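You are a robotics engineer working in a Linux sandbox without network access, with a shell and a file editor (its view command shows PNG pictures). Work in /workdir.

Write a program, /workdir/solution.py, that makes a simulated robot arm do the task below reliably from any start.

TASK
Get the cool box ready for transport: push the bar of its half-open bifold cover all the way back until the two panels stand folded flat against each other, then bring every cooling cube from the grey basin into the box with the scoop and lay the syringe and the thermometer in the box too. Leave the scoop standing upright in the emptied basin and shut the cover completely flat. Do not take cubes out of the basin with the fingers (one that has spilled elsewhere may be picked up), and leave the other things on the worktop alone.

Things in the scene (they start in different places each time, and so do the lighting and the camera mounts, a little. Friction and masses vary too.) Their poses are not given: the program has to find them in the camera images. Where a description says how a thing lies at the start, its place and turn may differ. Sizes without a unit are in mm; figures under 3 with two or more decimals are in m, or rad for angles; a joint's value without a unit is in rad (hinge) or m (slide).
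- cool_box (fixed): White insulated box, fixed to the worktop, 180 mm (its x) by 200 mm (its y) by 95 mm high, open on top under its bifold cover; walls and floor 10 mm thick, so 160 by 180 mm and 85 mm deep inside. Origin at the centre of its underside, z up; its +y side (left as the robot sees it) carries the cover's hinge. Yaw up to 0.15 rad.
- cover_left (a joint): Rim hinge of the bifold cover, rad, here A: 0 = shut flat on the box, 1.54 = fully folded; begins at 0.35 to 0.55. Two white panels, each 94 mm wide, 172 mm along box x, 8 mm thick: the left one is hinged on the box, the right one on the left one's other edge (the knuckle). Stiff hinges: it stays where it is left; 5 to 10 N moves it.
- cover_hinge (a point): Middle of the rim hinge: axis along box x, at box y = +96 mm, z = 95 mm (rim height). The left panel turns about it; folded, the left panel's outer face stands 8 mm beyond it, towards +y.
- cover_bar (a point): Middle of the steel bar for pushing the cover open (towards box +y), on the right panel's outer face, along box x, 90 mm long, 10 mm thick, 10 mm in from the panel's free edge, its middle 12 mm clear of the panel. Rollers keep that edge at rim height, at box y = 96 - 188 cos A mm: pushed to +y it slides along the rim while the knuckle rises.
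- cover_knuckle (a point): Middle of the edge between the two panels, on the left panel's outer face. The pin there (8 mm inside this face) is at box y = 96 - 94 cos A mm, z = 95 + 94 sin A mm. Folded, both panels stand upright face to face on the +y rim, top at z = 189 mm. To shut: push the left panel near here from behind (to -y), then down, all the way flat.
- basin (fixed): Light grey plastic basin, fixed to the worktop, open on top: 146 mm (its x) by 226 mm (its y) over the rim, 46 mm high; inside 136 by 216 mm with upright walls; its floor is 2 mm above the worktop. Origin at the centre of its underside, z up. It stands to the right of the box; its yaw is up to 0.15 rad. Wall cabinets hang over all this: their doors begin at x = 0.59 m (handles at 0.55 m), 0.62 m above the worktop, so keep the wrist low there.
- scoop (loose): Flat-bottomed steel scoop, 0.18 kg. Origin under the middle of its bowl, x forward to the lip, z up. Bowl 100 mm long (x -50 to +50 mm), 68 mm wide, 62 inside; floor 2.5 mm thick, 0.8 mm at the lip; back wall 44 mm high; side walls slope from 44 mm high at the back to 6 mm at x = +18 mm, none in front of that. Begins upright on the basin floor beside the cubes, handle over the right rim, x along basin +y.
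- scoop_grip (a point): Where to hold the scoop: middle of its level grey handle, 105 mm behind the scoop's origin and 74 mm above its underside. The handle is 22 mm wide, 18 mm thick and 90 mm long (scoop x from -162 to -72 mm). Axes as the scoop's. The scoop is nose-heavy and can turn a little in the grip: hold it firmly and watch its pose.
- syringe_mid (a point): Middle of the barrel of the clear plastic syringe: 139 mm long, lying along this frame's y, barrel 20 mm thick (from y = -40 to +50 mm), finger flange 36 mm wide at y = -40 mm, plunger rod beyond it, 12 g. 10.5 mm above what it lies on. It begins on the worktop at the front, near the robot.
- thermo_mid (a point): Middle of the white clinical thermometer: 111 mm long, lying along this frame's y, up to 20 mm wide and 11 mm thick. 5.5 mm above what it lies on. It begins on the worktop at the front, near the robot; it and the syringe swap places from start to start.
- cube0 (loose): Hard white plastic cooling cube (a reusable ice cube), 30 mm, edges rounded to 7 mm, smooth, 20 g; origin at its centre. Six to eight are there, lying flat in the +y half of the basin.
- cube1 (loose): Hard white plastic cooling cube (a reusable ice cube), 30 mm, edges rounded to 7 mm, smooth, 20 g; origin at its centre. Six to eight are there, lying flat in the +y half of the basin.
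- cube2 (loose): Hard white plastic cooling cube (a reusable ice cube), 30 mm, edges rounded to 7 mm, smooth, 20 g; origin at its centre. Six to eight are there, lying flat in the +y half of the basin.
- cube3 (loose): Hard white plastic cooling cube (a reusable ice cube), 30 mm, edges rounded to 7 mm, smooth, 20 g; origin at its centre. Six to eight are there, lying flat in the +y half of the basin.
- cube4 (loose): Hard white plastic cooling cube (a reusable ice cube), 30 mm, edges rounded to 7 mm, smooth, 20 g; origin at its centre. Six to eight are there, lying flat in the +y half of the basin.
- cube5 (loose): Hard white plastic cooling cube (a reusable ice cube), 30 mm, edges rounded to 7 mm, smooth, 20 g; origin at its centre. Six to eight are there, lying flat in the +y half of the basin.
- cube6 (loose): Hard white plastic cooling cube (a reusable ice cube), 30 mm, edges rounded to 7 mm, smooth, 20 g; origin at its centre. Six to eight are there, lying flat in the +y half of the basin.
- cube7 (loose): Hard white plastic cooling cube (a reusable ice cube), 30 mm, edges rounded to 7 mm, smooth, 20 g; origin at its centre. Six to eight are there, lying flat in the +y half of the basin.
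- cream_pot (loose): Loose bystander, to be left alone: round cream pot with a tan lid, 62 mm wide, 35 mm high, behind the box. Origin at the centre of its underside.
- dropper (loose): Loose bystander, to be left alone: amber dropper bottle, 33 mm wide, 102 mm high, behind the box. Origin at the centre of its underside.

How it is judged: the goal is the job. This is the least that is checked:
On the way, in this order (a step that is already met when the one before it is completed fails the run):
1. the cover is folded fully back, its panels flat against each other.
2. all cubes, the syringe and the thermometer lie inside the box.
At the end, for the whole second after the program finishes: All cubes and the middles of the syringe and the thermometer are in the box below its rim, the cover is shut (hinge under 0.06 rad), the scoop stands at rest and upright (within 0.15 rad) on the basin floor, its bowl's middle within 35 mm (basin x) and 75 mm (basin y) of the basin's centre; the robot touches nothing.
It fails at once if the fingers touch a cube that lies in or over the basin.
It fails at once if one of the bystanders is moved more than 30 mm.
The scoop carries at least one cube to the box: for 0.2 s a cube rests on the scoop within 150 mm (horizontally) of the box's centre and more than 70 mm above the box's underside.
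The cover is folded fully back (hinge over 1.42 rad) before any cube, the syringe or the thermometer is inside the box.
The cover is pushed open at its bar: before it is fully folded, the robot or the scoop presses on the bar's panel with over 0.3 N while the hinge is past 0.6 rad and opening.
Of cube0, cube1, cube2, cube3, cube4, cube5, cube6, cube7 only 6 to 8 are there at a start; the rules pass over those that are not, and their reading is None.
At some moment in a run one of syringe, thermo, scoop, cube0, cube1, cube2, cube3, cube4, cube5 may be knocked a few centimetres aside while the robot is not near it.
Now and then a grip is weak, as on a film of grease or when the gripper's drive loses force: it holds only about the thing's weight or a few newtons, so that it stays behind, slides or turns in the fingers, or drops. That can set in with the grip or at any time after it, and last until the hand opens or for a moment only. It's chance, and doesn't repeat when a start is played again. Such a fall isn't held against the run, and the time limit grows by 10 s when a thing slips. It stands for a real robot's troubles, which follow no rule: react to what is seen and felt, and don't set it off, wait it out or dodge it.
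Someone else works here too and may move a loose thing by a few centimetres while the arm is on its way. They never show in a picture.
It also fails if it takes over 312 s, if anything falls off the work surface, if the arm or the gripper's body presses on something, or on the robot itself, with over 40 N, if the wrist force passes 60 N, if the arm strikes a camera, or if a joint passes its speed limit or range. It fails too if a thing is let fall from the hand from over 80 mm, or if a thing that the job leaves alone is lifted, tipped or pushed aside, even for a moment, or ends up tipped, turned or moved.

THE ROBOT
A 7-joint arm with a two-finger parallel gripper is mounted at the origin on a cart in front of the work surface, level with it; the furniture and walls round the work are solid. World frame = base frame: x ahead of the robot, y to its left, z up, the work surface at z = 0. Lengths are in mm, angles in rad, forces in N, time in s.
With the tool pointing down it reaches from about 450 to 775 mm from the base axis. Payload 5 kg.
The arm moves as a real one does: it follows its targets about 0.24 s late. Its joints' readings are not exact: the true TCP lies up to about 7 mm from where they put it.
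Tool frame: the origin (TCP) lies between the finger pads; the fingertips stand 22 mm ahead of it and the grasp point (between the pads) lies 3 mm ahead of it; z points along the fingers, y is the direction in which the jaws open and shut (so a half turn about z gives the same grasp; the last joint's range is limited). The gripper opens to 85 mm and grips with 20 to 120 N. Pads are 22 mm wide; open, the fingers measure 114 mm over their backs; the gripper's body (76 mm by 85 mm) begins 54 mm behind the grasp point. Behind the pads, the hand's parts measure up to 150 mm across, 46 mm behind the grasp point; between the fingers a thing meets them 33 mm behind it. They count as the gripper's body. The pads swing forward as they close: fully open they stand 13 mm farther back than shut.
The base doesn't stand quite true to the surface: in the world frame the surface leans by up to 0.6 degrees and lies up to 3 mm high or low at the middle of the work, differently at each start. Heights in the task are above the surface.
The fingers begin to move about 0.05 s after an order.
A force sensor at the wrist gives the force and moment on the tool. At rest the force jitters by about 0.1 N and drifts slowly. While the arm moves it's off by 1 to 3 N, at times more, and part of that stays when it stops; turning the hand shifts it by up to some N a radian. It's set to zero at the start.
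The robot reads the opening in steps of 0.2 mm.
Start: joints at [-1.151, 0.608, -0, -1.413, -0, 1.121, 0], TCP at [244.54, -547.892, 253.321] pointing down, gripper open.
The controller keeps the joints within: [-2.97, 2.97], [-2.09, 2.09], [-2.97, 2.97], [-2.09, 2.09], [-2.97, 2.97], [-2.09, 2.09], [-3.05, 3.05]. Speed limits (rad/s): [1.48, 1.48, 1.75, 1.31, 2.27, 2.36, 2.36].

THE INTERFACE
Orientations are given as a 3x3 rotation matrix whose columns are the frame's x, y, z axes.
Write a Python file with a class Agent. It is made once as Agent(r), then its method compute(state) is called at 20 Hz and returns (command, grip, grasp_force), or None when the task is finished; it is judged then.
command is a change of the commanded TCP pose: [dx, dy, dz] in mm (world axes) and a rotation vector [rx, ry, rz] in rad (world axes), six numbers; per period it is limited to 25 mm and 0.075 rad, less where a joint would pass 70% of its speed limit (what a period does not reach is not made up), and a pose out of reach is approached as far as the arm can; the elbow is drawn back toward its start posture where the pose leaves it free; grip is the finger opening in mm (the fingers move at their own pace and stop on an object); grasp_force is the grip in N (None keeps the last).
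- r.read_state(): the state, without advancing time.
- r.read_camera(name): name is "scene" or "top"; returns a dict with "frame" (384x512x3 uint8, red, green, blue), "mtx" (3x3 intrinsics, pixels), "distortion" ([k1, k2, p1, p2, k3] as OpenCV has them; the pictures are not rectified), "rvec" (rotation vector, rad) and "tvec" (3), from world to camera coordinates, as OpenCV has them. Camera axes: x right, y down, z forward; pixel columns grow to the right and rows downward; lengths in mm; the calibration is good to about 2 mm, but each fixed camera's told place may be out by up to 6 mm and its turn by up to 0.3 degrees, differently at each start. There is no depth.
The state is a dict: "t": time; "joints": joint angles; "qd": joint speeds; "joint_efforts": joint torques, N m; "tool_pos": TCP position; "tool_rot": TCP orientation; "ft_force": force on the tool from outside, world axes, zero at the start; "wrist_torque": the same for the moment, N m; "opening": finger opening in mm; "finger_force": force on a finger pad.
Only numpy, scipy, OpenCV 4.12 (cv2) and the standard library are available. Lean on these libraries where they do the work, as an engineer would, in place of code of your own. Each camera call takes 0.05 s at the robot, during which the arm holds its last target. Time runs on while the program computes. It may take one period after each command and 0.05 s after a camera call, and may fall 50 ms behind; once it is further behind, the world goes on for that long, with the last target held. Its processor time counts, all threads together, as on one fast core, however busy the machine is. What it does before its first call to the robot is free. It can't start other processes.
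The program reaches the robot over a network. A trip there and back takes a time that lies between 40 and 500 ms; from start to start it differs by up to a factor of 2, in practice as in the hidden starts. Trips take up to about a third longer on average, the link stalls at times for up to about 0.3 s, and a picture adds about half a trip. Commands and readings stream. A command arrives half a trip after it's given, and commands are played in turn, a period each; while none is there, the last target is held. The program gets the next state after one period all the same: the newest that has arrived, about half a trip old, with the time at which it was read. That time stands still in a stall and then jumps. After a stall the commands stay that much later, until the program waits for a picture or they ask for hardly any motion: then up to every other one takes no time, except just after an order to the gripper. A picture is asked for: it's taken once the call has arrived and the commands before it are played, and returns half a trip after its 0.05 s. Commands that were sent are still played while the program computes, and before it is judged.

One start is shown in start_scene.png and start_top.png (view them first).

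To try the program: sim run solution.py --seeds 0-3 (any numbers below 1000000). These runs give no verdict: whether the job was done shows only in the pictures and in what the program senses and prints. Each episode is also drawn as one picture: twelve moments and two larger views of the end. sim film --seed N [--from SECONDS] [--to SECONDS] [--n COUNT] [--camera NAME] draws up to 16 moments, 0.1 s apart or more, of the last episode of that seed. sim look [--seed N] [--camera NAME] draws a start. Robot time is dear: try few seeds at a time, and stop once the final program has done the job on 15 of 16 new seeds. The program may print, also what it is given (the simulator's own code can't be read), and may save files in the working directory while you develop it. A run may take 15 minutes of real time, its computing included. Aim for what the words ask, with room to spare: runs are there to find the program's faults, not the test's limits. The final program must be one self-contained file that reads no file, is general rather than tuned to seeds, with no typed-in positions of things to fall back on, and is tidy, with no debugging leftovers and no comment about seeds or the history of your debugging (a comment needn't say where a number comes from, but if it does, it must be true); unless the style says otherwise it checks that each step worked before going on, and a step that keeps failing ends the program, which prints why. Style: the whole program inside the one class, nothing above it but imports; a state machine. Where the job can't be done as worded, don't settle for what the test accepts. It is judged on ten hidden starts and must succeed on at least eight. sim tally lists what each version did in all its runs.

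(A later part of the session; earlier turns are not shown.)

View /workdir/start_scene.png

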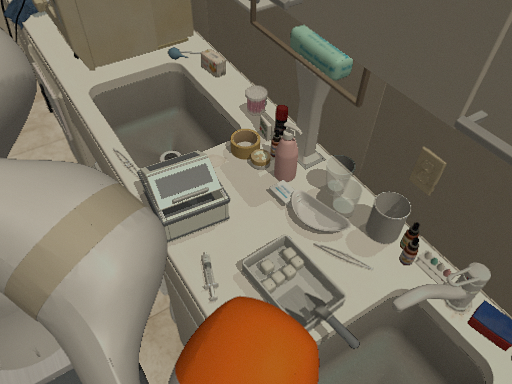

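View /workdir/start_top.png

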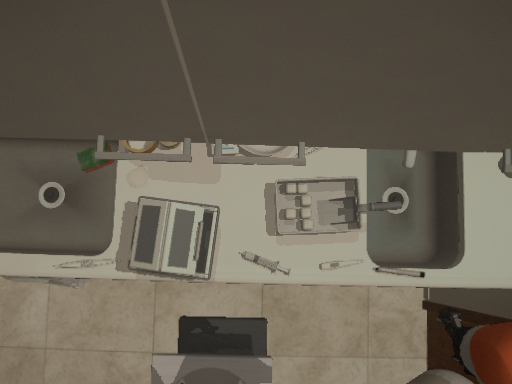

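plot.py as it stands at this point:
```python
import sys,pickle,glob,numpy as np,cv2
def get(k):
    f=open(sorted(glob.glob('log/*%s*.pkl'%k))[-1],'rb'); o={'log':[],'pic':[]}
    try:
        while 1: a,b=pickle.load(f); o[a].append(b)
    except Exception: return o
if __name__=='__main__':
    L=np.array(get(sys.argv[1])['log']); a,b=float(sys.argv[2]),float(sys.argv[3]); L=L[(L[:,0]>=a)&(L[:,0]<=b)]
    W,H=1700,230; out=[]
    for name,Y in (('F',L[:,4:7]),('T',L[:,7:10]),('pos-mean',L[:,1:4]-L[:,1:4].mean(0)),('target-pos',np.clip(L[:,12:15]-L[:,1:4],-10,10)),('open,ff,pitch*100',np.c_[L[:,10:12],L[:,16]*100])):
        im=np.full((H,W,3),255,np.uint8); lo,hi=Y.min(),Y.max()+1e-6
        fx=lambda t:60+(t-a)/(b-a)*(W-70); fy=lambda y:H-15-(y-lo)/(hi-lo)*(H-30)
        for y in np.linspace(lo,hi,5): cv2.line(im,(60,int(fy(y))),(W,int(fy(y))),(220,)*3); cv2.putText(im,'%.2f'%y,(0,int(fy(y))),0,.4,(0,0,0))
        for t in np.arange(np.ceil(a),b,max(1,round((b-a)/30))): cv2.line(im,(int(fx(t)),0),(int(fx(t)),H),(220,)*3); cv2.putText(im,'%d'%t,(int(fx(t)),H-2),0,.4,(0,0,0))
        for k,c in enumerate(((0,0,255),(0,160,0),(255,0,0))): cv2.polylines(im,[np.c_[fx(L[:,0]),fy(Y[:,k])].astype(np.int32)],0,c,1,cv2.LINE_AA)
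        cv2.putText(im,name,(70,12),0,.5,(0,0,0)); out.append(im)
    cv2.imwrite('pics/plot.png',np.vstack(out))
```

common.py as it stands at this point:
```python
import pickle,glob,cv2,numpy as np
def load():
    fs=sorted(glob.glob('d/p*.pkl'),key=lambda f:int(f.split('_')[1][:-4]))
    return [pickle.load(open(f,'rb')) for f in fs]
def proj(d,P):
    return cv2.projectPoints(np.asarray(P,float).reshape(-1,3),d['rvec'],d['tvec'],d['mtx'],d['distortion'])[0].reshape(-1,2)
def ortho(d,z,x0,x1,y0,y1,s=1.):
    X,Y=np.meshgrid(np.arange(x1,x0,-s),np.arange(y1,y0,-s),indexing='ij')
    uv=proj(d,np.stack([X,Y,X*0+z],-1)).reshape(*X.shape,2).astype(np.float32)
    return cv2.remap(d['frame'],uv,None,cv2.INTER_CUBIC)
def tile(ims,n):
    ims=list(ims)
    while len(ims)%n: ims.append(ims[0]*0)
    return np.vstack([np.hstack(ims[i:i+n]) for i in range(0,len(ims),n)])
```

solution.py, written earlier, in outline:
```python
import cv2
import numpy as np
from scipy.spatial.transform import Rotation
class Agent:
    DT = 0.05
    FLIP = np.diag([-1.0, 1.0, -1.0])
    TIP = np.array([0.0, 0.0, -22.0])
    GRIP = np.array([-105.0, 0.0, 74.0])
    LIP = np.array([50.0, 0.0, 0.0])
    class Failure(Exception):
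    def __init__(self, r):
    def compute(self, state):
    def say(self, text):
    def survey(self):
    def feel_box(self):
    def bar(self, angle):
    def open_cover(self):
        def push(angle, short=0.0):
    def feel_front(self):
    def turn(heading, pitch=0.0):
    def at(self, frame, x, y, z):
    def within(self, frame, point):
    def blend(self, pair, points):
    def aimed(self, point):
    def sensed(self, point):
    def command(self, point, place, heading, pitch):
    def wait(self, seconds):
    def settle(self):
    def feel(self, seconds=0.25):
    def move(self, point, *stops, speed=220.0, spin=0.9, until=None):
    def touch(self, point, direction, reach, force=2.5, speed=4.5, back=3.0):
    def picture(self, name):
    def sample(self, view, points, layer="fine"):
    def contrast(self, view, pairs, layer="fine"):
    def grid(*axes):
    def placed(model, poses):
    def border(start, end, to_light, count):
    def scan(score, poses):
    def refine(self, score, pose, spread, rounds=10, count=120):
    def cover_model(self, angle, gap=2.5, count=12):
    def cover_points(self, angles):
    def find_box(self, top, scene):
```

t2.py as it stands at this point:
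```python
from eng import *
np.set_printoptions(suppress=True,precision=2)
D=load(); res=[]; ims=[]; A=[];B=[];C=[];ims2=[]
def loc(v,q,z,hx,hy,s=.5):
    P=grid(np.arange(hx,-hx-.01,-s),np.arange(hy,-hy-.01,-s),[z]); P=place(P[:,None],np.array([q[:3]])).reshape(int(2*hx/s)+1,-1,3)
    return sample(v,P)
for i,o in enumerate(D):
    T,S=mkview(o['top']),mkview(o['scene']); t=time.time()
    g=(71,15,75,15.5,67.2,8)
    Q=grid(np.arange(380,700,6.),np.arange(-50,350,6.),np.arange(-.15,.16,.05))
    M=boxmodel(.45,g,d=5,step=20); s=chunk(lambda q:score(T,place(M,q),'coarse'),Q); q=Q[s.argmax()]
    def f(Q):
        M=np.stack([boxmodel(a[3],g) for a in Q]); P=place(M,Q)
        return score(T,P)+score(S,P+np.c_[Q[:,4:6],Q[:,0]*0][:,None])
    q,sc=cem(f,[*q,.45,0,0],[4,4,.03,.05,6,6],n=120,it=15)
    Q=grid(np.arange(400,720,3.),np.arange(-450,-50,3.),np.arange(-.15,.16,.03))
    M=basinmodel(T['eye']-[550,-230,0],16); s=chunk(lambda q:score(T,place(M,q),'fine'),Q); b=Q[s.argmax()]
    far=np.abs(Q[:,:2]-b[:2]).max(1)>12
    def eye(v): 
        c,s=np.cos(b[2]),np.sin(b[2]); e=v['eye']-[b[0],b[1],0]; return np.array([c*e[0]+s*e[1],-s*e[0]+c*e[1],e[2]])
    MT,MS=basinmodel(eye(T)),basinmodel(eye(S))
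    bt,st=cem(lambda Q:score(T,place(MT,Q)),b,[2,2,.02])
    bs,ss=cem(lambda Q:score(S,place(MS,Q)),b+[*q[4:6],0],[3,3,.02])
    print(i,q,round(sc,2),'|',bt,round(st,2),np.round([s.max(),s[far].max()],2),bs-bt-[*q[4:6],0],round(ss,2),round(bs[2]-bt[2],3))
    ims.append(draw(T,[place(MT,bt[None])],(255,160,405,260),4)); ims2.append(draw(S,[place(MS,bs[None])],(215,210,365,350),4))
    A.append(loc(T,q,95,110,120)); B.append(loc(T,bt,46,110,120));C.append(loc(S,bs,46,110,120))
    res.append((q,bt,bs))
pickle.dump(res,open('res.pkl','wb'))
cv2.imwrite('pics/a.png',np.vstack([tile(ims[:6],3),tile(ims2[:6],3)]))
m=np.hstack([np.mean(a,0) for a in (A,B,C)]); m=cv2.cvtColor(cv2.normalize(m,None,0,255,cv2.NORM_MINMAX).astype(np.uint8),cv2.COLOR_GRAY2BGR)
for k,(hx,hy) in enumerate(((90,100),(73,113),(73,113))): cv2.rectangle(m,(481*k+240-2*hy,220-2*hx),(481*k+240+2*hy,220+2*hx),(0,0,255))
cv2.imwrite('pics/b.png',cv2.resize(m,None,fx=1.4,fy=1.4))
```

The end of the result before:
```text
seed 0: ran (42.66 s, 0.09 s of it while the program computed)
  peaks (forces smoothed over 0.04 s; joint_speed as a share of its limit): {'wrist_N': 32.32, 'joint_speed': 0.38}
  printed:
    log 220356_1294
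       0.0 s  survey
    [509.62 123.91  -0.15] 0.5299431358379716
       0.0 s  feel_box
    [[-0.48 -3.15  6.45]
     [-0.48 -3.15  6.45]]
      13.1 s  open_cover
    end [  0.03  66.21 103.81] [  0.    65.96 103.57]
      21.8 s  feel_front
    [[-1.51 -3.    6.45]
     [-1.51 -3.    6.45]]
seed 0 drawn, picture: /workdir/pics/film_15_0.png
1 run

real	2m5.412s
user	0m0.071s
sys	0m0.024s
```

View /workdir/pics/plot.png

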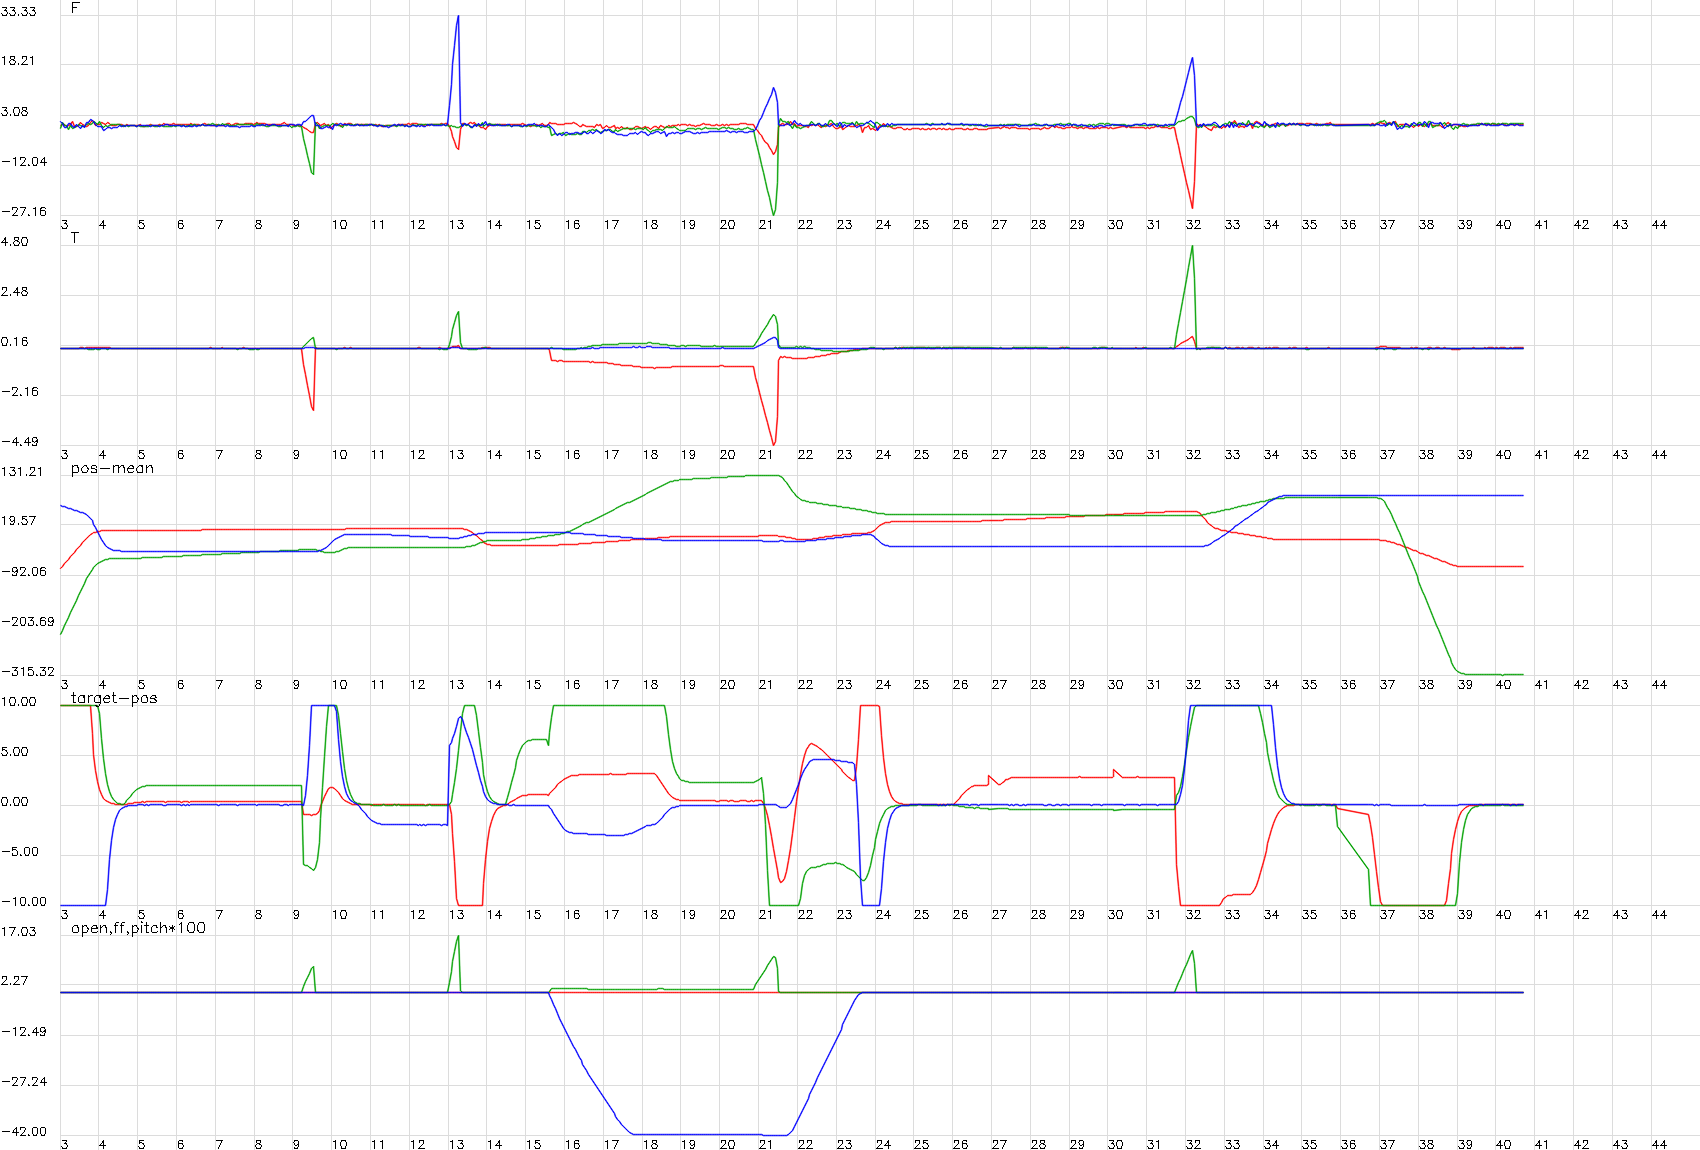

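```bash
cd /workdir; cat > pics.py <<'E'
import sys,cv2,numpy as np
from plot import get
from common import tile
o=get(sys.argv[1]); P=o['pic']; sel=eval('P[%s]'%sys.argv[2]) if len(sys.argv)>2 else P
z=float(sys.argv[3]) if len(sys.argv)>3 else 2.; ims=[]
for d in sel:
    im=d['frame'][100:350,90:450] if d['name']=='top' else d['frame'][115:365,80:440]
    im=cv2.resize(cv2.convertScaleAbs(im[...,::-1],alpha=1.25),None,fx=z,fy=z,interpolation=cv2.INTER_CUBIC)
    cv2.putText(im,'%d %.1f %s'%([id(x) for x in P].index(id(d)),d['t'],d['state']),(5,18),0,.6,(0,255,255),2); ims.append(im)
print(len(P)); cv2.imwrite('pics/a.png',tile(ims,int(2000/360/z)))
E
python3 pics.py _ 2: 2.7
```

View /workdir/pics/a.png

View /workdir/pics/film_15_0.png

```text
6
```

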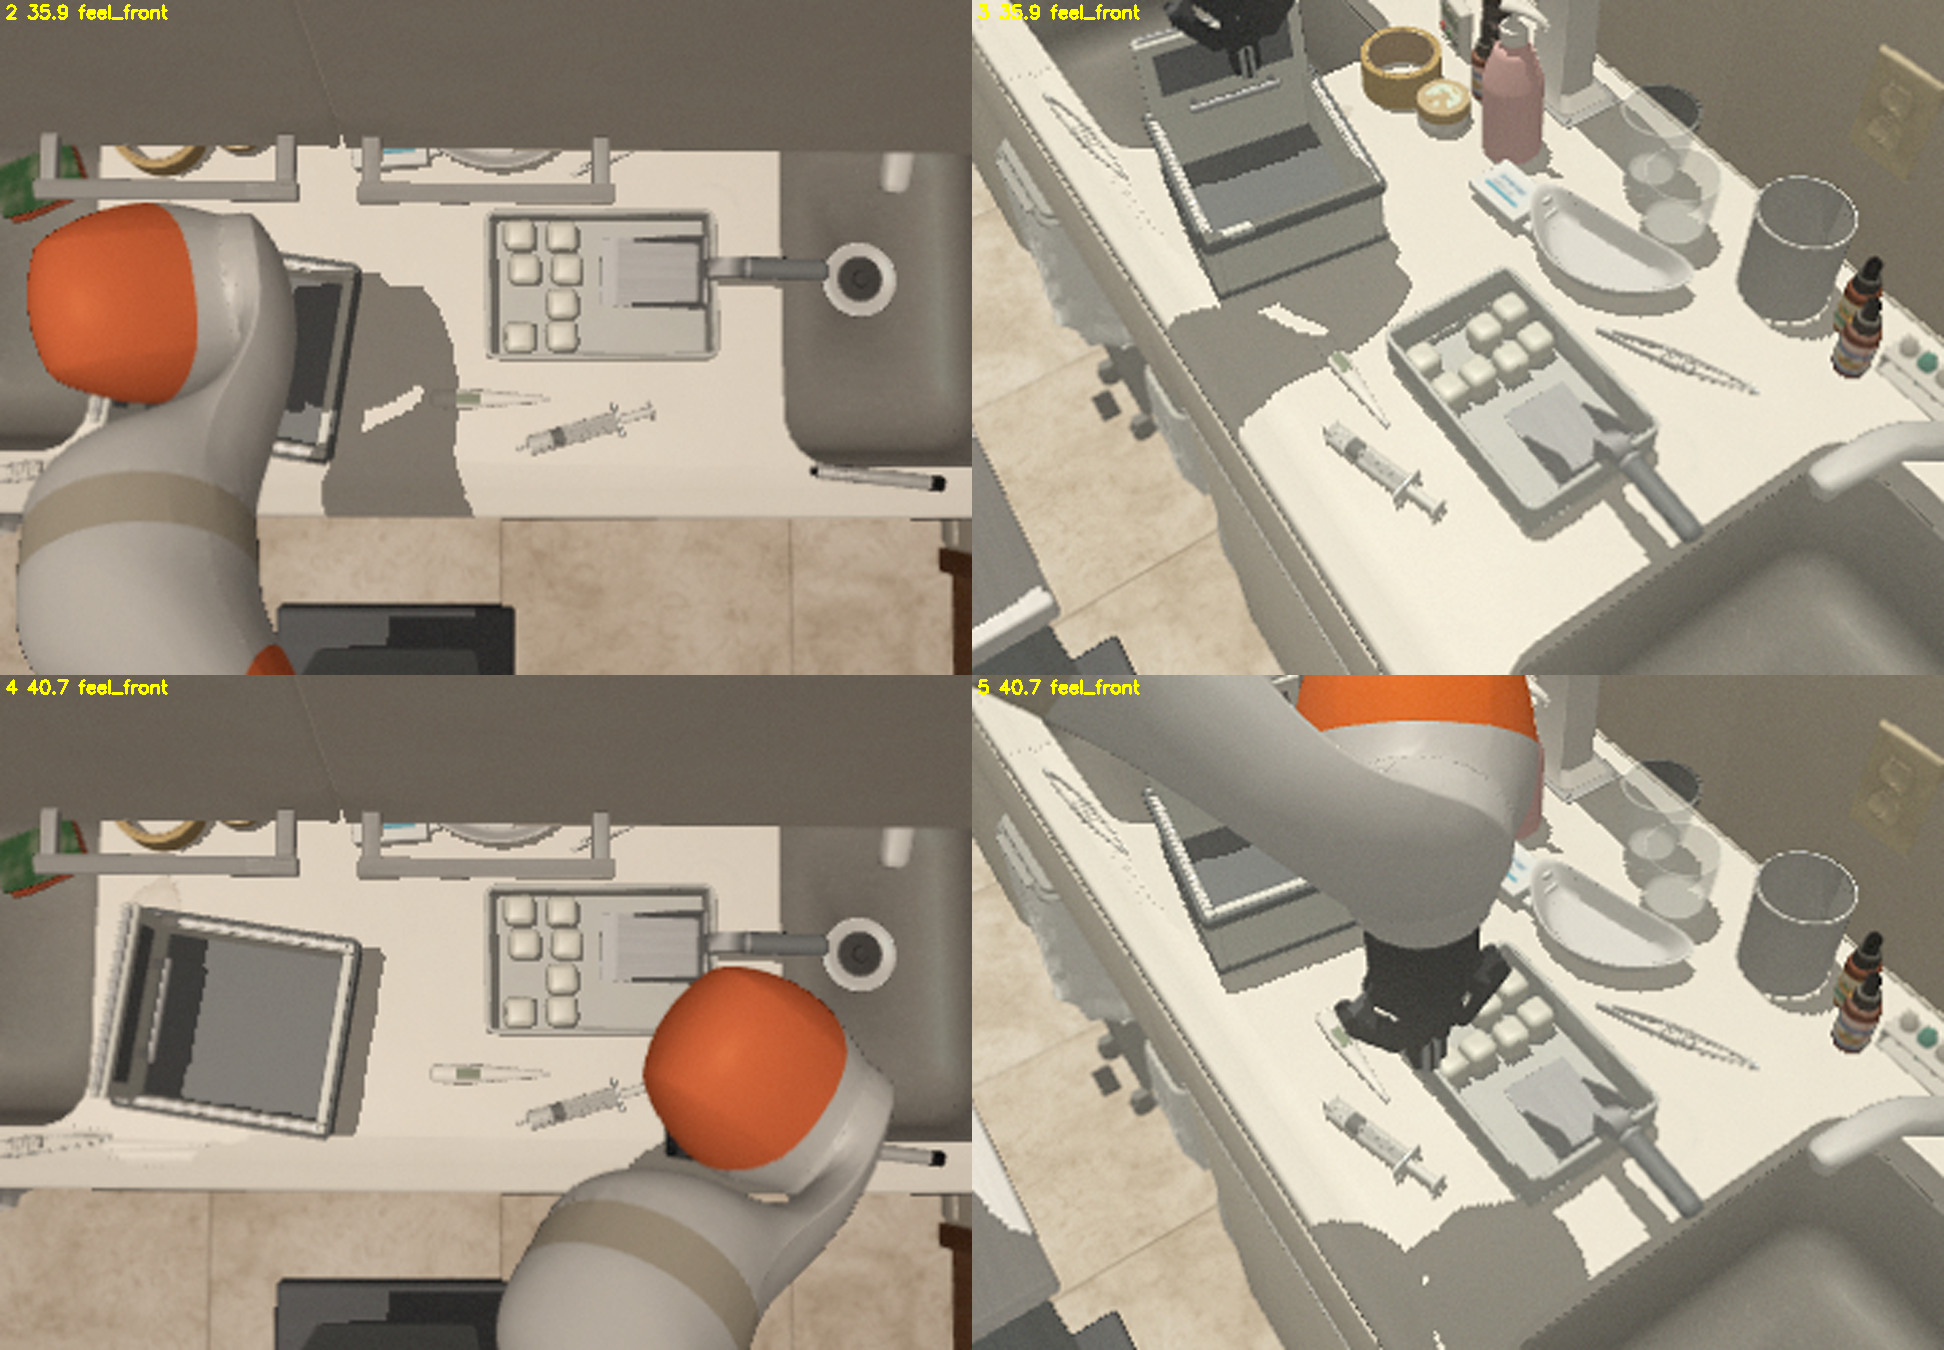

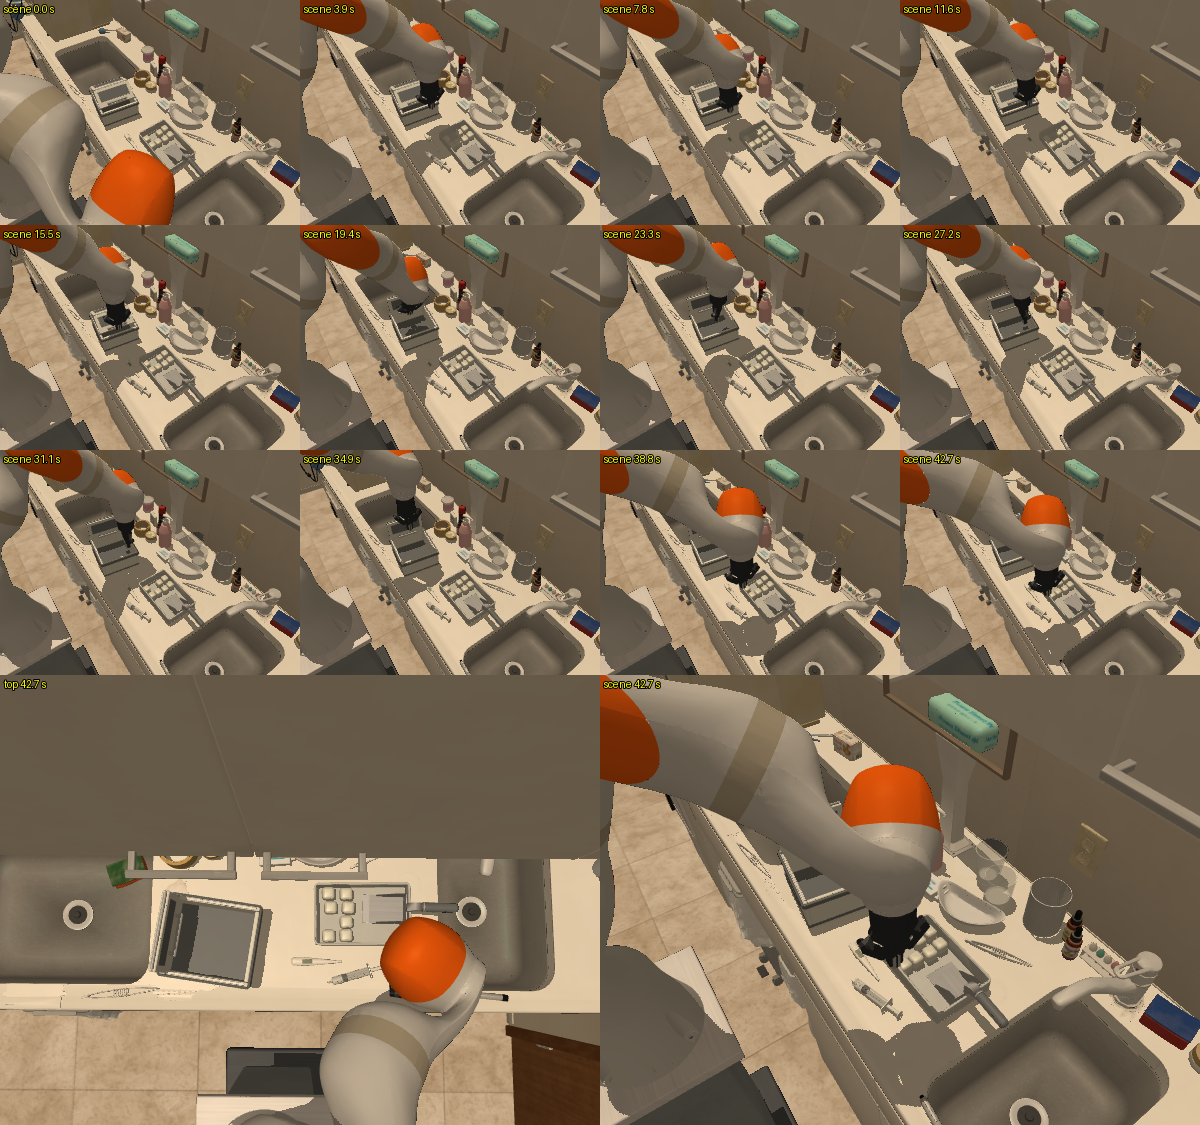

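```bash
cd /workdir; export OMP_NUM_THREADS=1; cat > p_find.py <<'E'
    def basin_model(self, eye, count=16):
        """The light rim against the dark side of each wall, for a camera at eye in the basin's frame."""
        parts = []
        for axis, half, length in ((0, 70.5, 104), (1, 110.5, 64)):
            normal, along = np.eye(3)[axis], length * np.eye(3)[1 - axis]
            for sign in (-1, 1):
                width = (eye[axis] - sign * half) * 44 / eye[2]
                toward, width = np.sign(width) * normal, abs(width)
                if width < 2.5:
                    continue
                rim = sign * half * normal + [0, 0, 46]
                gap = 1.25 + min(width / 4, 1.25)
                parts.append(self.border(rim + gap * toward - along, rim + gap * toward + along, -gap * toward, count))
                if width < 12:
                    foot = rim + (5 + width - gap) * toward
                    parts.append(self.border(foot - along, foot + along, gap * toward, count // 2))
        return np.vstack(parts)

    def find_basin(self, top, scene):
        """Returns the basin's pose and the scene camera's offset there."""
        def scorer(pose, count, layer):
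            models = [self.basin_model(self.within(pose, view["eye"]), count) for view in (top, scene)]
            return lambda q: (self.contrast(top, self.placed(models[0], q), layer)
                              + 2 * self.contrast(scene, self.placed(models[1], q + np.c_[q[:, 3:5], 0 * q[:, 2:]]), layer)
                              - ((q[:, 3:5] / 18) ** 2).sum(axis=1)) / 3

        poses = self.grid(np.arange(420, 720, 4.0), self.box[1] - np.arange(215, 600, 4.0),
                          np.arange(-0.15, 0.16, 0.043), [0], [0])
        scores = self.scan(scorer([*poses[:, :2].mean(axis=0), 0], 8, "coarse"), poses)
        fits = [self.refine(scorer(pose, 20, "fine"), pose, [3, 3, 0.02, 2.5, 2.5], 12)
                for pose in self.peaks(poses, scores, 4, 8)]
        fit, quality = max(fits, key=lambda result: result[1])
        if quality < 0.3:
            raise self.Failure("the basin is not to be seen")
        print('basin', fit, [round(f[1], 2) for f in fits])
        return fit[:3], self.scene_shift[0] + [fit[3], fit[4], 0]

    @staticmethod
    def peaks(poses, scores, count, apart):
        """The best poses that lie apart from one another."""
        scores, found = scores.copy(), []
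        for _ in range(count):
            found.append(poses[scores.argmax()])
            scores[np.linalg.norm(poses[:, :2] - found[-1][:2], axis=1) < apart] = -np.inf
        return found

    # ---------------------------------------------------------------- scoop

    @staticmethod
    def scoop_strips(count):
        """The scoop's dark parts as cross-sections: two ends, the direction of the part, half its thickness."""
        rows = [(x, 0, 74, x, 0, 74, 1, 0, 0, 10.5) for x in np.linspace(-155, -78, count)]
        rows += [(x, y, 3, x, y, 44 - 0.56 * (x + 50), 1, 0, 0, 1.2)
                 for x in np.linspace(-44, 12, count) for y in (-32.5, 32.5)]
        rows += [(-48.5, y, 3, -48.5, y, 44, 0, 1, 0, 1.2) for y in np.linspace(-28, 28, count // 2)]
        rows += [(-152, y, 74, -78, y, 74, 0, 1, 0, 6.0) for y in np.linspace(-4, 4, count // 4)]
        return np.array(rows, np.float32)

    def scoop_score(self, views, origins, turns, count=8, layer="fine"):
        """How well the scoop's dark parts match the pictures, for each of many poses."""
        strips = self.scoop_strips(count)
        middle, half = (strips[:, 0:3] + strips[:, 3:6]) / 2, (strips[:, 3:6] - strips[:, 0:3]) / 2
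        origins, turns = origins.astype(np.float32), turns.astype(np.float32)
        gap, total = (2.8 if layer == "fine" else 5.0), 0.0
        for view in views:
            sight = np.einsum("mi,mij->mj", view["eye"].astype(np.float32) - origins, turns)
            across = np.cross(strips[:, 6:9], sight[:, None])
            across /= np.linalg.norm(across, axis=2, keepdims=True)
            width = np.abs((across * half).sum(axis=2)) + strips[:, 9]
            inner = np.maximum(width - gap, 0)
            offsets = np.stack([width + gap, inner, -width - gap, -inner], axis=2)
            local = (middle[:, None] + offsets[..., None] * across[:, :, None]).reshape(len(origins), -1, 3)
            total += self.contrast(view, local @ turns.transpose(0, 2, 1) + origins[:, None], layer)
        return total / len(views)

    def find_scoop(self, views):
        """The scoop standing in the basin: its pose (x, y, heading) and the quality of the match."""
        def scorer(count, layer):
            return lambda q: self.scoop_score(views, np.c_[q[:, :2], np.full(len(q), 2.0)],
                                              Rotation.from_euler("z", q[:, 2]).as_matrix(), count, layer)

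        poses = self.grid(np.arange(-40, 41, 4.0), np.arange(-66, 62, 4.0), np.arange(-0.7, 0.71, 0.07))
        poses = np.c_[self.placed(poses * [1, 1, 0], self.basin[None])[0, :, :2], poses[:, 2] + self.basin[2] + np.pi / 2]
        scores = self.scan(scorer(4, "coarse"), poses)
        fits = [self.refine(scorer(12, "fine"), pose, [3, 3, 0.04], 8) for pose in self.peaks(poses, scores, 3, 10)]
        return max(fits, key=lambda result: result[1])

    # ---------------------------------------------------------------- cubes and small things

    def plan_view(self, view, frame, xs, ys, z, layer="fine"):
        """A picture resampled on a level grid in an upright frame."""
        points = self.placed(self.grid(xs, ys, [z]), np.array([frame], float))
        return self.sample(view, points.reshape(len(xs), len(ys), 3), layer)

    def cube_map(self, view, frame, xs, ys, z):
        """For each point of a 2 mm grid, how much it looks like a light top with a darker edge all round."""
        pad = 11
        wide = lambda a: a[0] + 2.0 * np.arange(-pad, len(a) + pad)
        image = self.plan_view(view, frame, wide(xs), wide(ys), z)
        core = cv2.erode(image, cv2.getStructuringElement(cv2.MORPH_ELLIPSE, (7, 7)))
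        drops = []
        for angle in np.arange(12) * np.pi / 6:
            sector = np.zeros((2 * pad + 1,) * 2, np.uint8)
            for ray in (angle - 0.15, angle, angle + 0.15):
                ends = [(round(pad + d * np.cos(ray)), round(pad + d * np.sin(ray))) for d in (6, 9)]
                cv2.line(sector, *ends, 1)
            drops.append(np.tanh((core - cv2.erode(image, sector) - 0.02) / 0.1))
        drops = np.sort(drops, axis=0)[:, pad:-pad, pad:-pad]
        return cv2.GaussianBlur(drops[:8].mean(axis=0), (0, 0), 1.0)

    def find_cubes(self, views, frame, xs, ys, z, least=0.45):
        """Cubes whose tops are at height z: rows of x and y in the frame, and the quality of the match."""
        match = np.mean([self.cube_map(view, frame, xs, ys, z) for view in views], axis=0).ravel()
        spots = self.peaks(np.c_[self.grid(xs, ys), match], match, 12, 25)
        return np.array([spot for spot in spots if spot[2] > least]).reshape(-1, 3)

    def cubes_in_basin(self, views, least=0.45):
        return self.find_cubes(views, self.basin, np.arange(-56, 57, 2.0), np.arange(-96, 97, 2.0), 29, least)

E
cat > mk.sh <<'E'
cat p_head.py p_states.py p_motion.py p_vision.py p_find.py | sed -e :a -e '/^\n*$/{$d;N;ba' -e '}' > solution.py; cat solution.py wrap.py > dev.py
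E
sh mk.sh
cat > off.py <<'E'
from common import *
import solution,time
np.set_printoptions(suppress=True,precision=2,linewidth=200)
class R:
    def read_camera(s,n): return s.d
def agent():
    a=solution.Agent(R()); a.now={'t':0}; return a
def view(a,d,n):
    a.r.d=d; return a.picture(n)
def pv(a,v,frame,xs,ys,z): return np.ascontiguousarray(a.plan_view(v,frame,xs,ys,z,'frame')[...,::-1])
E
cat > t3.py <<'E'
from off import *
ims=[]
for i,o in enumerate(load()):
    a=agent(); T,S=view(a,o['top'],'top'),view(a,o['scene'],'scene'); t=[time.time()]
    a.box,c,a.scene_shift[:]=a.find_box(T,S); t+=[time.time()]
    a.basin,a.scene_shift[1]=a.find_basin(T,S); t+=[time.time()]
    q,s=a.find_scoop([T,S]); t+=[time.time()]
    C=a.cubes_in_basin([T,S],.1); t+=[time.time()]
    print(i,a.within(a.basin,[*q[:2],0]),round(q[2]-a.basin[2]-np.pi/2,3),round(s,2),C[:,2],np.diff(t))
    for v in (T,S):
        im=pv(a,v,a.basin,np.arange(-85,85,.6),np.arange(-130,130,.6),29)
        for c in C: cv2.circle(im,(int((c[1]+130)/.6),int((c[0]+85)/.6)),3,(0,0,255) if c[2]>.45 else (255,0,0),-1)
        ims.append(im)
cv2.imwrite('pics/a.png',tile(ims,4))
E
python3 t3.py
```

View /workdir/pics/a.png

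```text
basin [ 572.53 -173.7     0.01    0.48   -1.41] [0.68, 0.68, 0.68, 0.4]
0 [  0.51 -48.79   0.  ] 0.04 0.68 [0.97 0.96 0.93 0.92 0.92 0.92 0.84 0.51 0.37 0.31 0.31] [0.56 1.19 0.74 0.02]
basin [ 575.03 -224.48    0.01   -1.5    -4.37] [0.67, 0.42, 0.67, 0.35]
1 [ 15.31 -50.7    0.  ] -0.044 0.63 [0.97 0.97 0.96 0.95 0.92 0.91 0.87 0.25 0.24 0.14] [0.54 1.53 0.61 0.02]
basin [ 568.92 -202.3    -0.07   -1.54   -1.42] [0.66, 0.38, 0.65, 0.31]
2 [  1.59 -51.22   0.  ] -0.053 0.68 [0.99 0.98 0.98 0.98 0.98 0.97 0.95 0.63 0.36 0.34 0.31 0.31] [0.53 1.14 0.52 0.01]
basin [ 584.22 -203.59    0.07   -0.41    1.8 ] [0.64, 0.36, 0.64, 0.64]
3 [-13.63 -49.54   0.  ] -0.013 0.65 [0.96 0.91 0.89 0.88 0.86 0.85 0.35 0.27 0.2 ] [0.34 0.71 0.39 0.01]
basin [ 576.49 -187.38    0.11    3.31   -1.54] [0.73, 0.37, 0.73, 0.73]
4 [ 17.48 -48.24   0.  ] 0.028 0.68 [0.93 0.93 0.92 0.91 0.89 0.87 0.19 0.18] [0.32 0.75 0.41 0.01]
basin [ 568.12 -223.11   -0.14    0.62   -1.43] [0.66, 0.66, 0.27, 0.69]
5 [  0.34 -50.52   0.  ] 0.045 0.67 [0.94 0.94 0.93 0.92 0.9  0.9  0.84 0.51 0.49 0.43 0.29 0.2 ] [0.32 1.23 0.46 0.01]
basin [ 529.28 -233.36    0.05   -1.05   -1.47] [0.75, 0.75, 0.3, 0.35]
6 [-15.23 -51.12   0.  ] 0.006 0.59 [0.92 0.92 0.91 0.89 0.87 0.85 0.84 0.78 0.42 0.26] [0.35 0.84 0.47 0.01]
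basin [ 558.89 -272.71    0.09   -3.34   -2.18] [0.61, 0.61, 0.63, 0.24]
7 [37.59 59.94  0.  ] 0.005 0.41 [0.95 0.93 0.93 0.92 0.9  0.87 0.32 0.27 0.23] [0.39 0.77 0.43 0.01]
basin [ 534.43 -245.74   -0.12    1.22   -0.64] [0.61, 0.61, 0.64, 0.62]
8 [ -0.5  -52.65   0.  ] 0.017 0.41 [0.97 0.92 0.89 0.85 0.83 0.81 0.59 0.35 0.18 0.15 0.11 0.11] [0.34 1.09 0.4  0.01]
basin [ 514.34 -241.58   -0.14    0.83   -0.35] [0.65, 0.65, 0.35, 0.64]
9 [  1.81 -49.56   0.  ] -0.007 0.5 [0.97 0.97 0.94 0.94 0.91 0.89 0.77 0.6  0.3  0.19 0.16 0.13] [0.31 0.84 0.39 0.01]
basin [ 560.66 -272.85   -0.03   -1.12   -3.7 ] [0.52, 0.52, 0.25, 0.21]
10 [ -1.69 -45.36   0.  ] 0.022 0.51 [0.93 0.92 0.92 0.92 0.91 0.91 0.87 0.44 0.26 0.11] [0.27 0.81 0.4  0.01]
basin [ 535.86 -230.79    0.14    1.81    1.35] [0.63, 0.25, 0.24, 0.23]
11 [  7.15 -54.93   0.  ] -0.031 0.55 [0.98 0.98 0.98 0.98 0.97 0.97 0.97 0.97 0.36 0.2  0.17] [0.27 0.83 0.4  0.01]
/workdir/solution.py:433: RuntimeWarning: overflow encountered in divide
  drops.append(np.tanh((core - cv2.erode(image, sector) - 0.02) / 0.1))
```

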